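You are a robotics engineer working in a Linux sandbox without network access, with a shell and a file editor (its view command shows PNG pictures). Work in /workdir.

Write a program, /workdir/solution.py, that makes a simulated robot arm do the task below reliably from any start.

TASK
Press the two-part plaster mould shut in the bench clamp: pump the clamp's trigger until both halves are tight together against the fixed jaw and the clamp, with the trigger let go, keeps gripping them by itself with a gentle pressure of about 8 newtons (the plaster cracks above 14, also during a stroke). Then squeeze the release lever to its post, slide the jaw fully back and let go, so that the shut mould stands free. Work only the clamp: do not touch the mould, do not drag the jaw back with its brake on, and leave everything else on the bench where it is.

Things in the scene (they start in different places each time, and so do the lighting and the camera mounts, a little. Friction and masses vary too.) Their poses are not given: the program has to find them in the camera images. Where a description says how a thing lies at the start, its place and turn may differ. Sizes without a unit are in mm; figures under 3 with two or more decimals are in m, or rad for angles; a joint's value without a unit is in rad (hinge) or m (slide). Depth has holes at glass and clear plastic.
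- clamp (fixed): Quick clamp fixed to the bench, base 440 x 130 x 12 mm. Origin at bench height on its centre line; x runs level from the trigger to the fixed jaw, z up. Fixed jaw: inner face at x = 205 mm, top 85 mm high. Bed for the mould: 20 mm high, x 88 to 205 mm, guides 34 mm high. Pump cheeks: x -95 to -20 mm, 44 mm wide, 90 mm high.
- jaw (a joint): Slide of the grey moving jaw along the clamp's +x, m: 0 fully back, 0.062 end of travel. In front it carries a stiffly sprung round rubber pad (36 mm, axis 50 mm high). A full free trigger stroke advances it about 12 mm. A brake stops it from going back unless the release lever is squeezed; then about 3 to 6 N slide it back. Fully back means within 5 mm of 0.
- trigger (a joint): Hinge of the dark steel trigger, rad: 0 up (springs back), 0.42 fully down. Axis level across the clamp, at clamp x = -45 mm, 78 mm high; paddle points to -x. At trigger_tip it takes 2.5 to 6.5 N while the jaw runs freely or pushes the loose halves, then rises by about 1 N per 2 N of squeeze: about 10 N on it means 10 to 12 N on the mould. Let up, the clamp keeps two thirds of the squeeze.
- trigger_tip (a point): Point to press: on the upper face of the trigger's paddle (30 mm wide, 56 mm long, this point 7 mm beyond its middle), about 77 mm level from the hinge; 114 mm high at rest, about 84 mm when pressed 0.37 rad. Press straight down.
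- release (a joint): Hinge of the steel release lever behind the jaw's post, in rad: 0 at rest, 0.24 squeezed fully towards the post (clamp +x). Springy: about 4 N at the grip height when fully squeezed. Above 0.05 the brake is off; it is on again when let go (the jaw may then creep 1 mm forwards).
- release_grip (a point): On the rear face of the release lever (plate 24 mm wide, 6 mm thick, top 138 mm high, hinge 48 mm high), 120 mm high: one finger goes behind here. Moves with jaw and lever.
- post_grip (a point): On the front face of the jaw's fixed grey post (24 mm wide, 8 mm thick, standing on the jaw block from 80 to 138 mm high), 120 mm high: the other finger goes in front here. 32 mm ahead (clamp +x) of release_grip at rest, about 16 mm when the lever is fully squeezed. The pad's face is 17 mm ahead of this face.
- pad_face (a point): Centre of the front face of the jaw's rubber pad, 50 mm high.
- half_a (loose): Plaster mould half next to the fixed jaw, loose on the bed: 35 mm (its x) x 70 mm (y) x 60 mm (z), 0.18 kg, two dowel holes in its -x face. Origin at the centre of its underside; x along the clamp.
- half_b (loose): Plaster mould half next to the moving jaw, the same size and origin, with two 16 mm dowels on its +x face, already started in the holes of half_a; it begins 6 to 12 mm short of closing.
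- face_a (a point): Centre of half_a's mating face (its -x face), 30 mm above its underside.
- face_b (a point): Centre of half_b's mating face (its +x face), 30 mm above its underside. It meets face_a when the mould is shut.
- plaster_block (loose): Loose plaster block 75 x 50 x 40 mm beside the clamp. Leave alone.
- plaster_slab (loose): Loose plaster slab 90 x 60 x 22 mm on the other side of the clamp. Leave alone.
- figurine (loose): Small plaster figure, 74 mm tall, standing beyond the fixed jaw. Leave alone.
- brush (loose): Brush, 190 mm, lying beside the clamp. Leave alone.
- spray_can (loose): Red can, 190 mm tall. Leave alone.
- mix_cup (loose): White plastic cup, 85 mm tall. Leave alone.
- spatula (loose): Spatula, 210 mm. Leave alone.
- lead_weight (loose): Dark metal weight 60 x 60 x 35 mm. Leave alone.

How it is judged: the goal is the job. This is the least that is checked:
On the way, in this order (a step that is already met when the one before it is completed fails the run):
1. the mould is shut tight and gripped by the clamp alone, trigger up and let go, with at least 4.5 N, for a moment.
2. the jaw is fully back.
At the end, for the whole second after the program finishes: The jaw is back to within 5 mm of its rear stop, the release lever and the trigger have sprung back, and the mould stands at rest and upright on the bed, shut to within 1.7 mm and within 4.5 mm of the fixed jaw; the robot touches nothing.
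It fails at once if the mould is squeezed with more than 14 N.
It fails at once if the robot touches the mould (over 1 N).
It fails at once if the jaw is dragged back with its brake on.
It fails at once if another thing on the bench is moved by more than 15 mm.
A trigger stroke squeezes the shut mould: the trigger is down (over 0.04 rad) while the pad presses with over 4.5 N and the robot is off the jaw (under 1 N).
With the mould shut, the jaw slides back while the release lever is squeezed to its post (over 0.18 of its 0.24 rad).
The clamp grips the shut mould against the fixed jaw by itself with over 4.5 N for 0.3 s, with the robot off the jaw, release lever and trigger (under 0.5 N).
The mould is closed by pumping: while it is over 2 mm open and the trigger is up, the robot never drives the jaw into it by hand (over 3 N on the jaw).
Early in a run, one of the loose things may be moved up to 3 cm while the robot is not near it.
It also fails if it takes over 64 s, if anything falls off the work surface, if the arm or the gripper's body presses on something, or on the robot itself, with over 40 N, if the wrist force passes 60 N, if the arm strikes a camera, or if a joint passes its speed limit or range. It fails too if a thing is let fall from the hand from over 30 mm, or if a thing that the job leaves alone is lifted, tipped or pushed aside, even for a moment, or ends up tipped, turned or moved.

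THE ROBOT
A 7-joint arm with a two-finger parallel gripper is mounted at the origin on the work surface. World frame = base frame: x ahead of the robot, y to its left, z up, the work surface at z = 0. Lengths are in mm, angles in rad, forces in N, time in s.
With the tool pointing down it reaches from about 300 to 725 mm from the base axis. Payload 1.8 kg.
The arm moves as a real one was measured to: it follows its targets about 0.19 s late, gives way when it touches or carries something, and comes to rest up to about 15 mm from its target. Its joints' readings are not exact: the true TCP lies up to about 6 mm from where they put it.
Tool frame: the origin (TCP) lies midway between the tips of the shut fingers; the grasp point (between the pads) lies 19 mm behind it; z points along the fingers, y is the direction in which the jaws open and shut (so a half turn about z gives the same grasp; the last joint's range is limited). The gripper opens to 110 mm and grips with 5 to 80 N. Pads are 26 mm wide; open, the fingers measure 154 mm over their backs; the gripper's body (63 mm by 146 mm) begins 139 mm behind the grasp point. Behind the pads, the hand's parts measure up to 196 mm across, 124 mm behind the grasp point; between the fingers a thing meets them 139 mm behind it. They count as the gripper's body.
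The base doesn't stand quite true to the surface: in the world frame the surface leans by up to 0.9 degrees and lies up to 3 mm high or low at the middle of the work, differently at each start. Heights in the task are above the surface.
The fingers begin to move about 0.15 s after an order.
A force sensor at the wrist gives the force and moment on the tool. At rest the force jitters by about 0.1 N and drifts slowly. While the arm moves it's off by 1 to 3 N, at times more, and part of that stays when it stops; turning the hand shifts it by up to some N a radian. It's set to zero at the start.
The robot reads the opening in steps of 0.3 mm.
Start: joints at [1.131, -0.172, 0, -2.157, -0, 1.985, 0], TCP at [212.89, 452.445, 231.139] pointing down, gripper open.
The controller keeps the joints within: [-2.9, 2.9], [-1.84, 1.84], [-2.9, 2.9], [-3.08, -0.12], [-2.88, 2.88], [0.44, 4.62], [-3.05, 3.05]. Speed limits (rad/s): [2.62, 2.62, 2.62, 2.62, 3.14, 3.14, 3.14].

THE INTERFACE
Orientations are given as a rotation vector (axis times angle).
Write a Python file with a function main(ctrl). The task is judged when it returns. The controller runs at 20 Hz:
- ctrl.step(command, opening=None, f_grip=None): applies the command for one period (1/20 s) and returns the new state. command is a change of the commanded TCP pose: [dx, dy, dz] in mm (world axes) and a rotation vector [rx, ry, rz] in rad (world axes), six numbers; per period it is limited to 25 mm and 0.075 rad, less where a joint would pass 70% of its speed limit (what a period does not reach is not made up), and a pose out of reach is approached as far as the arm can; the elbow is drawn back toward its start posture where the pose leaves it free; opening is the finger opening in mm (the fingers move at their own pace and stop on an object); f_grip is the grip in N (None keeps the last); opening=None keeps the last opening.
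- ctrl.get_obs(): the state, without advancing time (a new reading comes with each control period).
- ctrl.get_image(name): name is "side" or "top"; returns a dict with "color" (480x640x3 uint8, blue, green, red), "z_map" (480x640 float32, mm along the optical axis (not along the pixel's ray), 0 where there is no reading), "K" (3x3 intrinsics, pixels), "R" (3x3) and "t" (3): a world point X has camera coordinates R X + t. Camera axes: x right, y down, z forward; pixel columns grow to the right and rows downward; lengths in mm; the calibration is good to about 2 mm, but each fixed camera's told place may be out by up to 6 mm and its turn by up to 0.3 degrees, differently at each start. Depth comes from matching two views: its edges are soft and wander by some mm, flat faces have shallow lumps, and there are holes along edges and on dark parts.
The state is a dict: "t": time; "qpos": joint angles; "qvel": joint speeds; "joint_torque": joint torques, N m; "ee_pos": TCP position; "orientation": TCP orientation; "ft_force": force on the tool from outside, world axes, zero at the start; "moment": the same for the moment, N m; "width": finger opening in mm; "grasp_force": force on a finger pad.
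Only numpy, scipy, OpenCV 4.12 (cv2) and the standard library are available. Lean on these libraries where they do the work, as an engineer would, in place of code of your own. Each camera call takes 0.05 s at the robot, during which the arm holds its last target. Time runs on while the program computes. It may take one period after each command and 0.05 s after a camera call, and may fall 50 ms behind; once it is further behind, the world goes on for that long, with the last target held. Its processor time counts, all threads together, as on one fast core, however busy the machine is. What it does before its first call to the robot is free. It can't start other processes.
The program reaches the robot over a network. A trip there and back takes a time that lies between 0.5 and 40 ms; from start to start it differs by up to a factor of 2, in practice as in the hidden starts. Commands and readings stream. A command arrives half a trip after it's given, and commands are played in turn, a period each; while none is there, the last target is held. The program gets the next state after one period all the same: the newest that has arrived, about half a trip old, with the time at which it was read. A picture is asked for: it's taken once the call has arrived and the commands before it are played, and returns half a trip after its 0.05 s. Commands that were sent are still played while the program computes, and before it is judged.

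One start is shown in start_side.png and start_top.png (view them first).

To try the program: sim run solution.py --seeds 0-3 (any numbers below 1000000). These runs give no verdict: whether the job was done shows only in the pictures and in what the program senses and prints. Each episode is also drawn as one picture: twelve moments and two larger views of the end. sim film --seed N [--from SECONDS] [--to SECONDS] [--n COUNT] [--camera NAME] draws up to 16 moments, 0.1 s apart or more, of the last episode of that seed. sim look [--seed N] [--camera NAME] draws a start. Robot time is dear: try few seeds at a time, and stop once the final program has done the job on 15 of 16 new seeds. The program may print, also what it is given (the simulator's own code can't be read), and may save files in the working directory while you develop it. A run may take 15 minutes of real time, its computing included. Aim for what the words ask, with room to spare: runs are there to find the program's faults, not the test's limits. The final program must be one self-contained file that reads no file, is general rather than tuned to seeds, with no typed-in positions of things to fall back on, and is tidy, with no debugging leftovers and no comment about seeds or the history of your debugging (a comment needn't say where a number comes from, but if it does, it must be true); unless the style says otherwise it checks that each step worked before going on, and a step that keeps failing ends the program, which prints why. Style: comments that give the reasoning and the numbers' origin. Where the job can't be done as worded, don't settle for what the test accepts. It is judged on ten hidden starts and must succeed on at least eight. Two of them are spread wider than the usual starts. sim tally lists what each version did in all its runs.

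View /workdir/start_side.png

View /workdir/start_top.png

```bash
cd /workdir; ls -la; sim --help; sim run --help; sim look --help; sim film --help; nproc; python3 -c "import matplotlib; print(1)"
```

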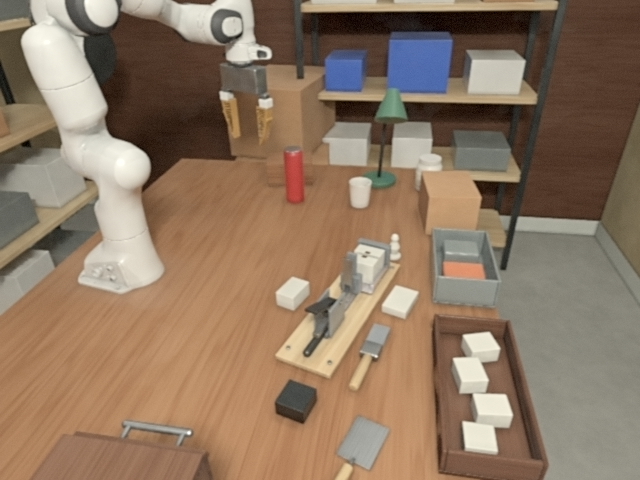

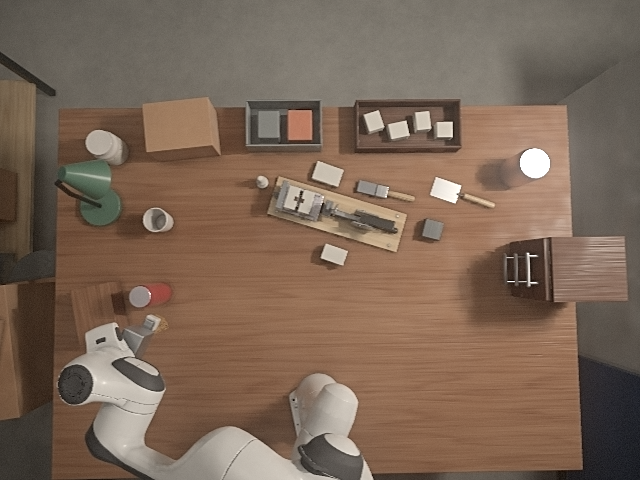

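```text
total 804
drwxr-xr-x  3 agent agent   4096 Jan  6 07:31 .
drwxr-xr-x 23 root  root    4096 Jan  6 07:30 ..
drwxr-xr-x  2 agent agent   4096 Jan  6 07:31 pics
-rw-r--r--  1 agent agent 399862 Jan  1  1970 start_side.png
-rw-r--r--  1 agent agent 408620 Jan  1  1970 start_top.png
usage: sim [-h] {run,look,film,tally} ...

positional arguments:
  {run,look,film,tally}

options:
  -h, --help            show this help message and exit
usage: sim run [-h] [--seeds SEEDS] [--film] program

positional arguments:
  program

options:
  -h, --help     show this help message and exit
  --seeds SEEDS
  --film
usage: sim look [-h] [--seed SEED] [--camera CAMERA]

options:
  -h, --help       show this help message and exit
  --seed SEED
  --camera CAMERA
usage: sim film [-h] [--seed SEED] [--from START] [--to STOP] [--n N]
                [--camera CAMERA]

options:
  -h, --help       show this help message and exit
  --seed SEED
  --from START
  --to STOP
  --n N
  --camera CAMERA
4
Traceback (most recent call last):
  File "<string>", line 1, in <module>
    import matplotlib; print(1)
    ^^^^^^^^^^^^^^^^^
ModuleNotFoundError: No module named 'matplotlib'
```

```bash
cd /workdir; mkdir -p data; cat > cap.py <<'E'
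import numpy as np, pickle, glob
def main(ctrl):
    d={'obs':ctrl.get_obs()}
    for n in ('top','side'):
        d[n]=[ctrl.get_image(n) for _ in range(3)]
    k=int(abs(d['top'][0]['t'][0])*1000)%100000
    pickle.dump(d,open(f'data/cap_{k}.pkl','wb'))
    print(k,d['obs'])
    for n in ('top','side'):
        i=d[n][0]; print(n,i['K'],i['R'],-i['R'].T@i['t'])
E
time sim run cap.py --seeds 0-5; ls data pics
```

```text
seed 0: ran (1.77 s)
  peaks (forces smoothed over 0.04 s; joint_speed as a share of its limit): {'wrist_N': 0.05, 'joint_speed': 0.0}
  printed:
    10442 {'t': 0.0, 'qpos': array([ 1.13097382e+00, -1.72925384e-01, -8.90748923e-04, -2.15614252e+00,
           -2.70609474e-07,  1.98554818e+00,  1.68947626e-05]), 'qvel': array([-8.14068436e-04, -7.73983970e-05, -5.55923863e-04,  4.25272068e-04,
            5.96077410e-04,  8.25371255e-04,  5.79172437e-05]), 'joint_torque': array([ -0.0315135 , -26.79591265,  -0.11693553,  24.85808021,
             0.7343871 ,   2.54820183,  -0.03317524]), 'ee_pos': array([213.51977152, 452.75770234, 232.05301247]), 'orientation': array([-2.65212209, -1.68142545, -0.00296235]), 'ft_force': array([0., 0., 0.]), 'moment': array([-0.00156379, -0.00101152, -0.00235219]), 'grasp_force': 0.0, 'width': 110.376}
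    top [[445.53676669   0.         313.09537877]
     [  0.         445.53676669 241.56466   ]
     [  0.           0.           1.        ]] [[-0.007358   -0.99995018 -0.0067451 ]
     [-0.99809448  0.00775727 -0.06121465]
     [ 0.06126392  0.00628183 -0.99810183]] [ 426.31987575   -2.47986267 1450.69659273]
    side [[461.40351324   0.         320.96673535]
     [  0.         461.40351324 243.57511074]
     [  0.           0.           1.        ]] [[ 0.98256327  0.18567798  0.00964953]
     [ 0.10436464 -0.50783328 -0.85511016]
     [-0.15387477  0.8412069  -0.51835654]] [ 685.74357543 -949.37162552  688.74175665]
seed 1: ran (1.77 s)
  peaks (forces smoothed over 0.04 s; joint_speed as a share of its limit): {'wrist_N': 0.05, 'joint_speed': 0.0}
  printed:
    30625 {'t': 0.0, 'qpos': array([ 1.13099076e+00, -1.72898689e-01, -9.01888693e-04, -2.15615142e+00,
            2.86467230e-06,  1.98559165e+00, -4.51142231e-06]), 'qvel': array([-6.62343097e-04, -9.31287841e-05,  6.71894594e-04,  8.66971738e-04,
            5.31830391e-04,  1.95209755e-04,  6.30684201e-04]), 'joint_torque': array([ -0.22707877, -26.35958612,  -0.33566429,  24.98987827,
             0.76114366,   2.60432715,  -0.0341542 ]), 'ee_pos': array([213.51978048, 452.76725084, 232.03929256]), 'orientation': array([-2.65209319, -1.68145566, -0.00296879]), 'ft_force': array([0., 0., 0.]), 'moment': array([ 0.00232116, -0.00531071,  0.00157123]), 'grasp_force': 0.0, 'width': 110.376}
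    top [[445.53676669   0.         313.09537877]
     [  0.         445.53676669 241.56466   ]
     [  0.           0.           1.        ]] [[-2.05093616e-02 -9.99789513e-01 -5.44548308e-04]
     [-9.98196942e-01  2.05074177e-02 -5.64119725e-02]
     [ 5.64112657e-02 -6.13407089e-04 -9.98407428e-01]] [ 425.81793315   21.09537925 1470.75840958]
    side [[461.40351324   0.         320.96673535]
     [  0.         461.40351324 243.57511074]
     [  0.           0.           1.        ]] [[ 0.98524089  0.16724331 -0.0364701 ]
     [ 0.05949791 -0.53436931 -0.84315446]
     [-0.16050044  0.82854035 -0.53643312]] [ 693.58141838 -928.33645084  707.97443844]
seed 2: ran (1.77 s)
  peaks (forces smoothed over 0.04 s; joint_speed as a share of its limit): {'wrist_N': 0.07, 'joint_speed': 0.0}
  printed:
    907 {'t': 0.0, 'qpos': array([ 1.13099770e+00, -1.72918886e-01, -9.01791392e-04, -2.15614412e+00,
           -8.83931442e-06,  1.98558275e+00,  2.61426209e-06]), 'qvel': array([ 5.77807548e-04,  1.88778067e-04,  5.80886912e-04, -6.40443888e-04,
            3.86267226e-04,  2.39753878e-05, -7.75264071e-05]), 'joint_torque': array([ 1.73586907e-02, -2.68834463e+01, -9.75260285e-02,  2.48371608e+01,
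            7.46939249e-01,  2.54124340e+00, -7.49735430e-02]), 'ee_pos': array([213.52047004, 452.76919278, 232.05206699]), 'orientation': array([-2.65208851, -1.68146127, -0.00300243]), 'ft_force': array([0., 0., 0.]), 'moment': array([ 0.00058458,  0.00304978, -0.00166102]), 'grasp_force': 0.0, 'width': 110.376}
    top [[445.53676669   0.         313.09537877]
     [  0.         445.53676669 241.56466   ]
     [  0.           0.           1.        ]] [[ 0.01214571 -0.99986099  0.01142302]
     [-0.99757303 -0.01289962 -0.06842256]
     [ 0.0685604  -0.01056425 -0.99759103]] [ 414.91941985   20.99572955 1476.00373679]
    side [[461.40351324   0.         320.96673535]
     [  0.         461.40351324 243.57511074]
     [  0.           0.           1.        ]] [[ 0.98429807  0.17582153  0.01562373]
     [ 0.10997256 -0.54159901 -0.83341259]
     [-0.13807008  0.82204459 -0.5524304 ]] [ 679.91502759 -933.40725612  721.87349228]
seed 3: ran (1.73 s)
  peaks (forces smoothed over 0.04 s; joint_speed as a share of its limit): {'wrist_N': 0.06, 'joint_speed': 0.0}
  printed:
    20492 {'t': 0.0, 'qpos': array([ 1.13097425e+00, -1.72921773e-01, -9.67468675e-04, -2.15614676e+00,
            1.75504212e-05,  1.98556806e+00,  5.92032833e-06]), 'qvel': array([ 7.21894974e-05,  1.89009724e-04, -2.13130961e-04, -6.73419609e-04,
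            2.47842666e-05, -5.31674433e-04,  9.66571042e-05]), 'joint_torque': array([  0.43203775, -26.85685392,   0.36463895,  24.80223378,
             0.76954411,   2.56391832,  -0.02704449]), 'ee_pos': array([213.55004468, 452.74866636, 232.05095304]), 'orientation': array([-2.65215567, -1.6813141 , -0.00295351]), 'ft_force': array([0., 0., 0.]), 'moment': array([-0.00154483, -0.0021476 , -0.00328405]), 'grasp_force': 0.0, 'width': 110.376}
    top [[445.53676669   0.         313.09537877]
     [  0.         445.53676669 241.56466   ]
     [  0.           0.           1.        ]] [[ 0.02355158 -0.9996622  -0.01099132]
     [-0.99817978 -0.02290324 -0.05579044]
     [ 0.05551986  0.01228527 -0.998382  ]] [ 410.9539464    13.99812454 1471.84899852]
    side [[461.40351324   0.         320.96673535]
     [  0.         461.40351324 243.57511074]
     [  0.           0.           1.        ]] [[ 0.98289484  0.18270771  0.02314346]
     [ 0.11635813 -0.51866898 -0.84702024]
     [-0.14275333  0.83522475 -0.53105659]] [ 654.79939824 -922.72298525  690.80966036]
seed 4: ran (1.76 s)
  peaks (forces smoothed over 0.04 s; joint_speed as a share of its limit): {'wrist_N': 0.05, 'joint_speed': 0.0}
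  printed:
    23946 {'t': 0.0, 'qpos': array([ 1.13098980e+00, -1.72898626e-01, -8.97919966e-04, -2.15613440e+00,
            5.15150913e-06,  1.98558524e+00, -1.75125842e-05]), 'qvel': array([-8.76545430e-05, -2.93570544e-04, -6.85020681e-04,  3.16516797e-04,
            3.59108056e-04, -3.43065055e-04, -1.17515237e-04]), 'joint_torque': array([ -0.10985785, -26.42417971,  -0.25944314,  24.95206459,
             0.72563061,   2.64329117,  -0.08494   ]), 'ee_pos': array([213.52006456, 452.77266823, 232.04675525]), 'orientation': array([-2.65207478, -1.68147193, -0.00298159]), 'ft_force': array([0., 0., 0.]), 'moment': array([ 0.00609986, -0.00438117,  0.00655055]), 'grasp_force': 0.0, 'width': 110.376}
    top [[445.53676669   0.         313.09537877]
     [  0.         445.53676669 241.56466   ]
     [  0.           0.           1.        ]] [[ 0.0132115  -0.99983754 -0.01226134]
     [-0.9977713  -0.01238011 -0.06556803]
     [ 0.06540558  0.01310027 -0.99777277]] [ 423.07884851   11.45672377 1474.66337184]
    side [[461.40351324   0.         320.96673535]
     [  0.         461.40351324 243.57511074]
     [  0.           0.           1.        ]] [[ 0.97495259  0.22223643 -0.00885508]
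     [ 0.11123405 -0.52168777 -0.84585392]
     [-0.19259915  0.82368249 -0.5333411 ]] [ 706.47951591 -955.26446738  727.76661787]
seed 5: ran (1.73 s)
  peaks (forces smoothed over 0.04 s; joint_speed as a share of its limit): {'wrist_N': 0.07, 'joint_speed': 0.0}
  printed:
    16738 {'t': 0.0, 'qpos': array([ 1.13099098e+00, -1.72931268e-01, -9.02408604e-04, -2.15616171e+00,
            7.25436973e-06,  1.98555302e+00, -2.08143571e-05]), 'qvel': array([-0.00048353, -0.0003387 ,  0.00032335,  0.00019275,  0.00031094,
           -0.00103   , -0.00022201]), 'joint_torque': array([-5.23728773e-02, -2.69529703e+01, -1.72971729e-01,  2.47768598e+01,
            7.14681085e-01,  2.52862560e+00, -1.70518816e-02]), 'ee_pos': array([213.51257201, 452.75456624, 232.04729405]), 'orientation': array([-2.65208569, -1.68147739, -0.00294366]), 'ft_force': array([0., 0., 0.]), 'moment': array([-0.00051551,  0.00137985,  0.00221192]), 'grasp_force': 0.0, 'width': 110.376}
    top [[445.53676669   0.         313.09537877]
     [  0.         445.53676669 241.56466   ]
     [  0.           0.           1.        ]] [[-0.01614362 -0.99986838  0.00161648]
     [-0.99828554  0.01602705 -0.05629495]
     [ 0.05626163 -0.00252251 -0.99841287]] [ 419.72280921   12.32191468 1458.79258248]
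    side [[461.40351324   0.         320.96673535]
     [  0.         461.40351324 243.57511074]
     [  0.           0.           1.        ]] [[ 0.98621495  0.16435321 -0.01918574]
     [ 0.06844613 -0.51075786 -0.85699564]
     [-0.15064925  0.84386873 -0.51496638]] [ 667.29838206 -940.58297049  700.43412626]
6 run
data:
cap_10442.pkl
cap_16738.pkl
cap_20492.pkl
cap_23946.pkl
cap_30625.pkl
cap_907.pkl

pics:

real	0m11.579s
user	0m0.029s
sys	0m0.004s
```

```bash
cd /workdir; cat > v1.py <<'E'
import numpy as np, pickle, cv2
ks=[10442,30625,907,20492,23946,16738]
def cloud(im):
    z=im['z_map'];K=im['K'];v,u=np.mgrid[:480,:640]
    P=np.stack([(u-K[0,2])/K[0,0]*z,(v-K[1,2])/K[1,1]*z,z],-1)
    return (P-im['t'])@im['R']
if __name__=='__main__':
  for n,(x0,x1,y0,y1) in (('top',(230,440,130,300)),('side',(240,450,220,390))):
    rows=[]
    for k in ks:
        d=pickle.load(open(f'data/cap_{k}.pkl','rb'));im=d[n][0]
        h=cloud(im)[...,2]
        c=cv2.applyColorMap(np.clip((h+10)*255/150,0,255).astype(np.uint8),cv2.COLORMAP_TURBO);c[im['z_map']==0]=0
        rows.append(np.hstack([cv2.resize(a[y0:y1,x0:x1],None,fx=2.4,fy=2.4,interpolation=cv2.INTER_CUBIC) for a in (im['color'],c)]))
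    cv2.imwrite(f'pics/a_{n}.png',np.vstack([np.hstack(rows[i:i+2]) for i in (0,2,4)]))
E
python3 v1.py
```

View /workdir/pics/a_top.png

View /workdir/pics/a_side.png

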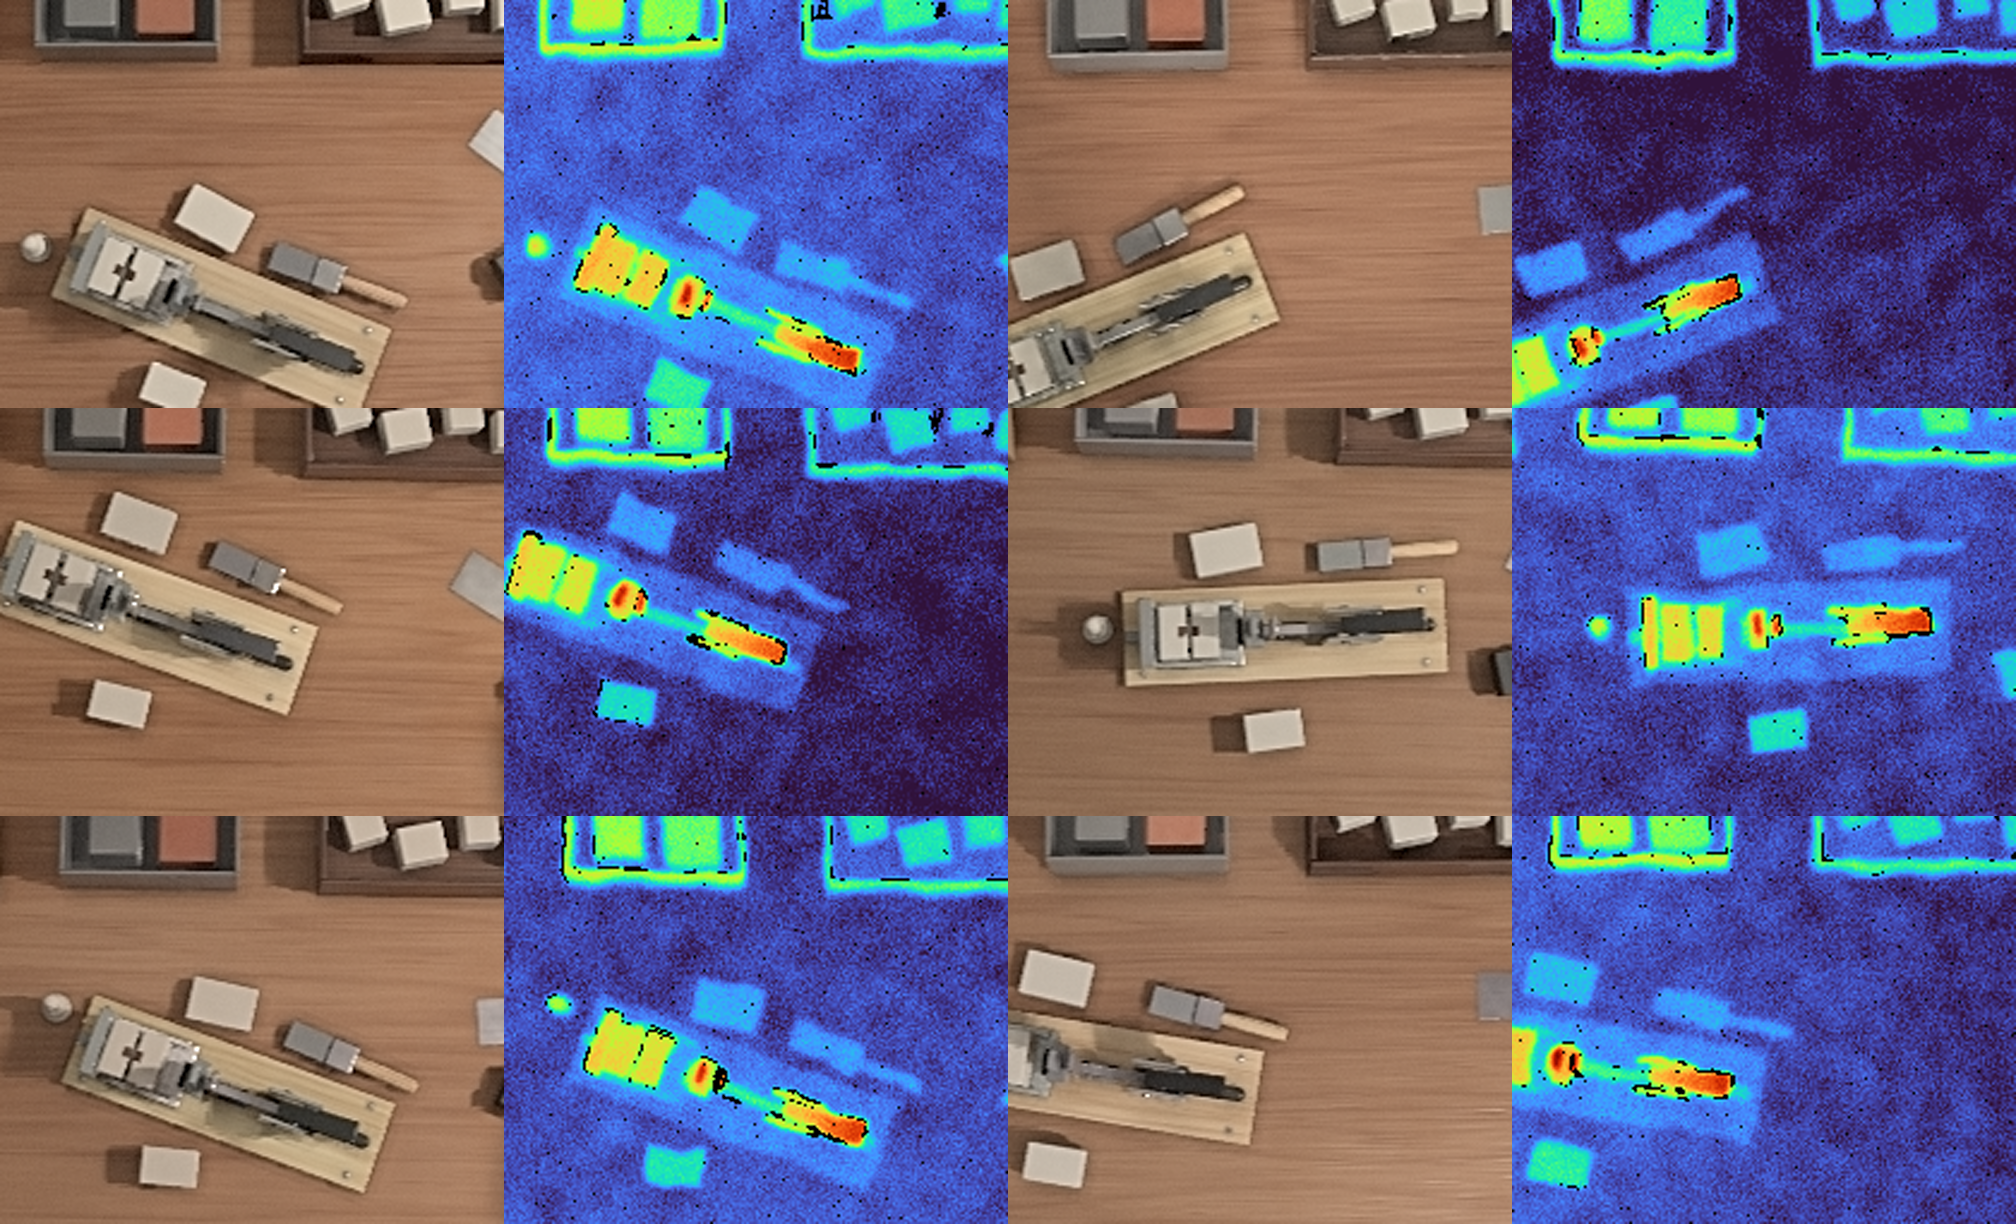

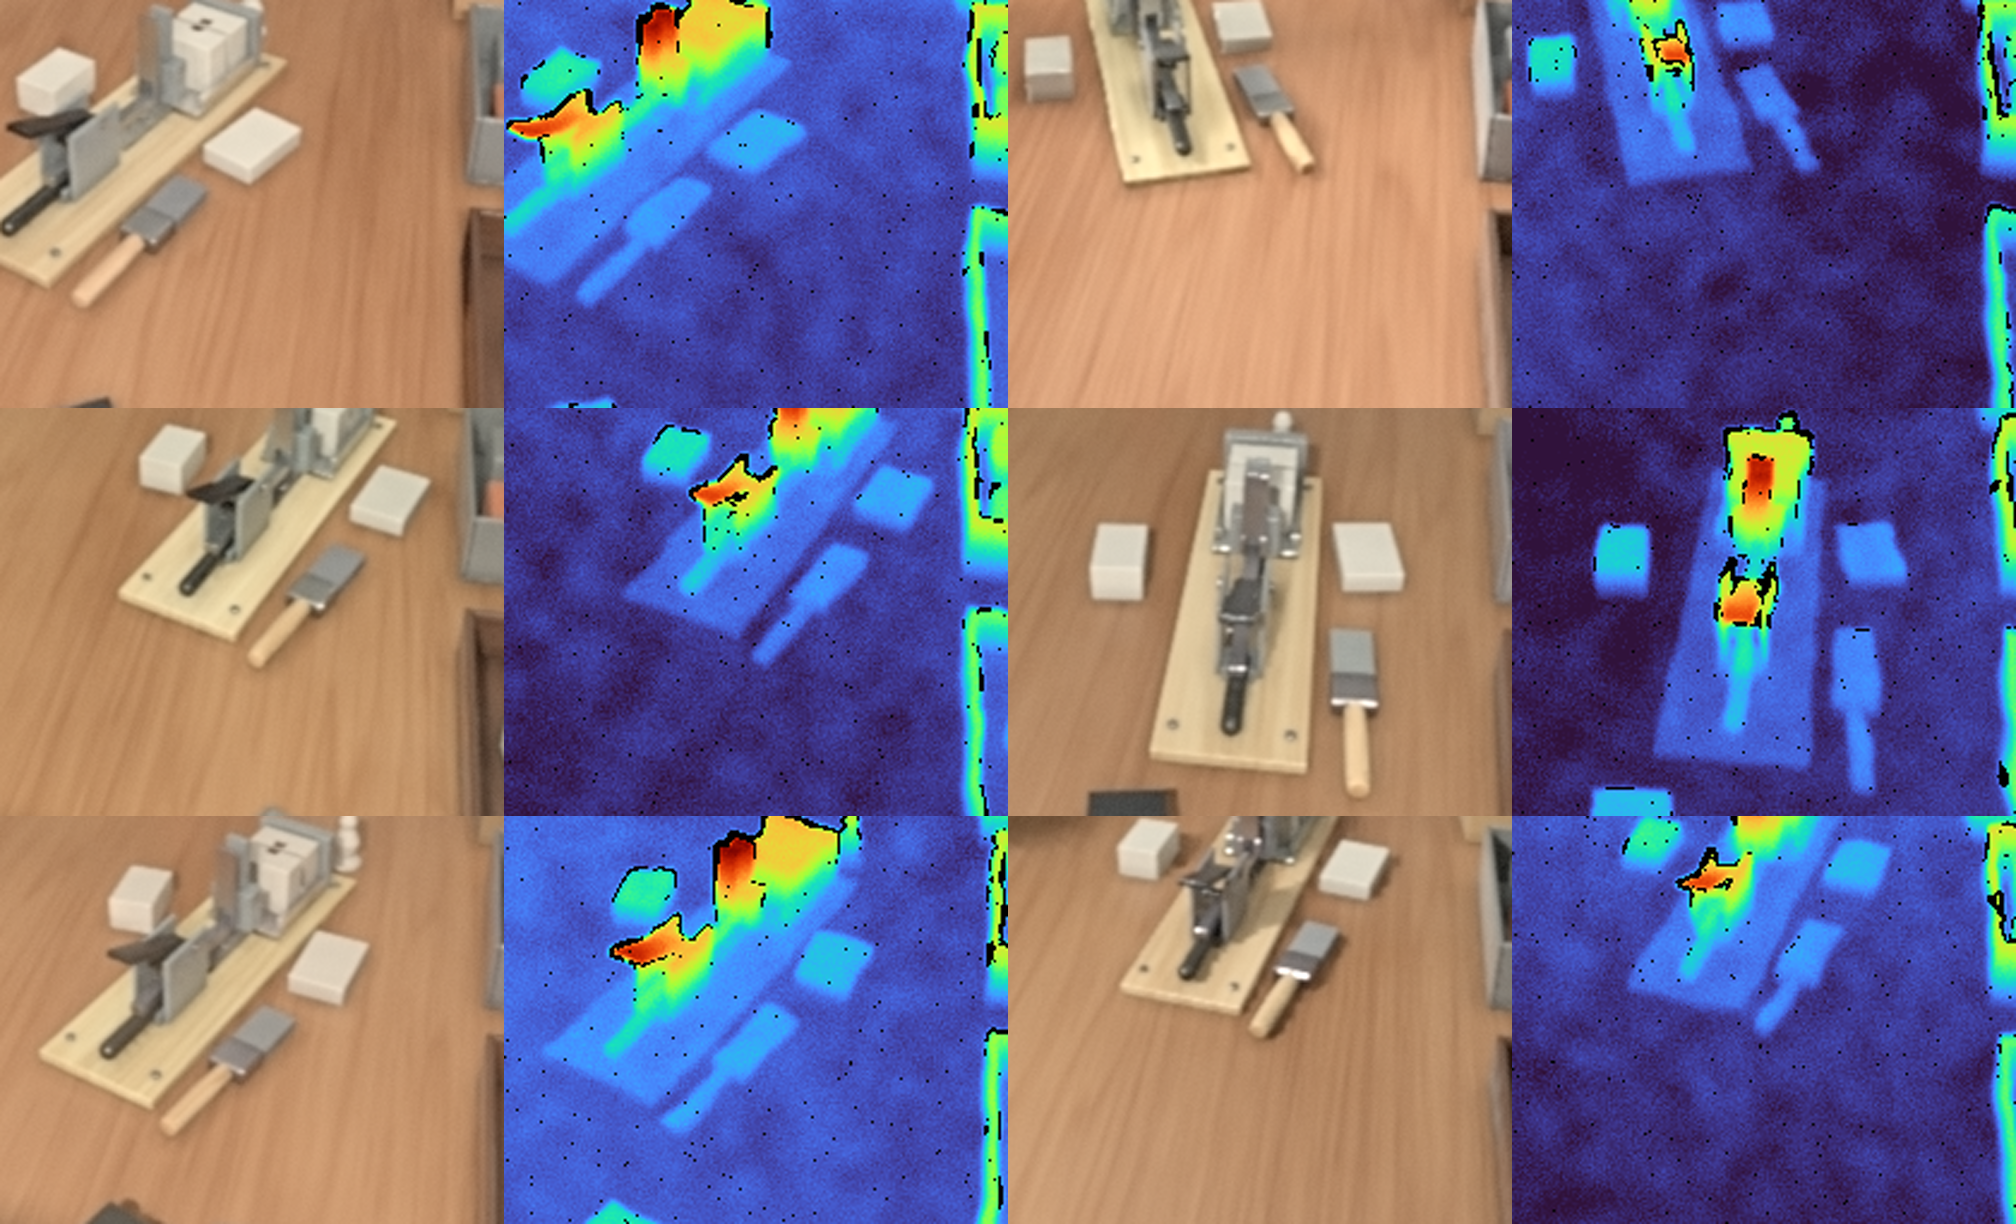

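```bash
cd /workdir; cat > v2.py <<'E'
import numpy as np, pickle, cv2, time
from v1 import ks,cloud
def merged(ims):
    z=np.stack([i['z_map'] for i in ims]);n=(z>0).sum(0)
    im=dict(ims[0]);im['z_map']=np.where(n>0,z.sum(0)/np.maximum(n,1),0).astype(np.float32)
    im['color']=np.mean([i['color'] for i in ims],0).astype(np.float32);return im
def plane(P):
    P=P[(P[:,0]>250)&(P[:,0]<760)&(abs(P[:,1])<450)&(abs(P[:,2])<30)][::5]
    A=np.c_[P[:,:2],np.ones(len(P))];k=np.ones(len(P),bool)
    for tol in (12,8,6,5,5):
        c=np.linalg.lstsq(A[k],P[k,2],rcond=None)[0];k=abs(A@c-P[:,2])<tol
    return c
def model(x,y):
    h=np.zeros_like(x)
    for x0,x1,w,z in((-200,240,65,12),(-20,88,8,40),(-95,-20,22,80),(125,205,35,80),(205,217,45,85),(40,80,14,100)):
        h[(x>x0)&(x<x1)&(abs(y)<w)]=z
    k=(x>-142)&(x<-60)&(abs(y)<15);h[k]=(114-(x+122)*.4)[k]
    return h
def coarse(P,h):
    g=5.;o=np.array([100,-550]);sh=(160,220)
    ij=((P[:,:2]-o)/g).astype(int);k=(ij>=0).all(1)&(ij<sh).all(1)&(h>-20)&(h<170)
    f=ij[k,0]*sh[1]+ij[k,1];H=(np.bincount(f,h[k],sh[0]*sh[1])/np.maximum(np.bincount(f,minlength=sh[0]*sh[1]),1)).reshape(sh).astype(np.float32)
    H=cv2.copyMakeBorder(H,50,50,50,50,0)
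    X,Y=np.mgrid[-50:51,-50:51]*g;best=(1e18,)
    for a in np.radians(np.arange(0,360,4)):
        x=X*np.cos(a)+Y*np.sin(a);y=-X*np.sin(a)+Y*np.cos(a)
        T=model(x,y).astype(np.float32);M=(T>0).astype(np.float32)
        r=cv2.matchTemplate(H,T,cv2.TM_SQDIFF,mask=M)/M.sum()
        v,_,l,_=cv2.minMaxLoc(r)
        if v<best[0]:best=(v,o[0]+(l[1]+.5)*g,o[1]+(l[0]+.5)*g,a)
    return best
if __name__=='__main__':
  rows=[]
  for k in ks:
    d=pickle.load(open(f'data/cap_{k}.pkl','rb'));out=[]
    for n in('top','side'):
        im=merged(d[n]);ok=im['z_map']>0;P=cloud(im)[ok];c=plane(P);h=P[:,2]-P[:,:2]@c[:2]-c[2]
        if n=='top':
            t=time.time();b=coarse(P,h);print(k,b,time.time()-t)
        print(n,c,c@[550,0,1])
        _,x0,y0,a=b;x=(P[:,0]-x0)*np.cos(a)+(P[:,1]-y0)*np.sin(a);y=-(P[:,0]-x0)*np.sin(a)+(P[:,1]-y0)*np.cos(a)
        if n=='top':
            gx,gy=np.meshgrid(np.arange(-230,270,1.),np.arange(80,-80,-1.))
            W=np.stack([x0+gx*np.cos(a)-gy*np.sin(a),y0+gx*np.sin(a)+gy*np.cos(a)],-1);W=np.dstack([W,W@c[:2]+c[2]+12])
            q=(W@im['R'].T+im['t'])@im['K'].T;q=(q[...,:2]/q[...,2:]).astype(np.float32)
            out.append(np.clip(cv2.remap(im['color'],q,None,cv2.INTER_CUBIC),0,255).astype(np.uint8))
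            S=np.zeros((160,500,3),np.uint8);S2=S.copy()
        col=(0,255,255) if n=='top' else (255,120,0)
        for i in np.where((abs(y)<10)&(abs(x-20)<250))[0]: cv2.circle(S,(int(x[i]+230),int(150-h[i])),0,col)
        for i in np.where((abs(y)<80)&(abs(x-20)<250)&(h>70))[0]: cv2.circle(S2,(int(x[i]+230),int(80-y[i])),0,col)
    rows.append(np.hstack(out+[S,S2]))
  cv2.imwrite('pics/b.png',cv2.resize(np.vstack(rows),None,fx=1.33,fy=1.33))
E
python3 v2.py
```

View /workdir/pics/b.png

```text
10442 (389.0478820800781, np.float64(447.5), np.float64(-47.5), np.float64(1.1868238913561442)) 0.41228342056274414
top [-1.74719542e-03  9.80124989e-03  6.44493112e+00] 5.483973641128345
side [-4.86978741e-03  1.01700976e-02  5.46859815e+00] 2.7902150805616515
30625 (355.73663330078125, np.float64(432.5), np.float64(127.5), np.float64(1.9547687622336491)) 0.4859158992767334
top [-0.0155063   0.00342047  2.34920024] -6.179266508127694
side [-1.48689624e-02 -1.97173648e-03  3.29474849e+00] -4.883180820075392
907 (386.83233642578125, np.float64(587.5), np.float64(42.5), np.float64(1.2566370614359172)) 0.5249040126800537
top [ 5.03903109e-03  1.13578022e-02 -6.69438717e+00] -3.9229200718704473
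side [ 0.00544877  0.01104226 -4.49750723] -1.5006843272686816
20492 (390.02923583984375, np.float64(562.5), np.float64(-97.5), np.float64(1.6057029118347832)) 0.44859743118286133
top [ 1.50148814e-02  9.47407654e-04 -7.39325005e+00] 0.8649347116419248
side [ 1.54533495e-02 -9.79171754e-04 -1.41445412e+01] -5.645198965322262
23946 (336.9862060546875, np.float64(502.5), np.float64(-32.5), np.float64(1.2566370614359172)) 0.42300891876220703
top [-1.00380728e-02 -1.02212460e-03  7.06974651e+00] 1.548806449932207
side [-1.21037672e-02 -1.55080523e-03  1.12117972e+01] 4.554725273274854
16738 (358.2337951660156, np.float64(517.5), np.float64(127.5), np.float64(1.3962634015954636)) 0.4296293258666992
top [-1.13696789e-03  1.43070949e-02  2.86173577e+00] 2.2364034360451432
side [ 9.20521677e-04  1.55280893e-02 -1.42799287e+00] -0.9217059438043719
```

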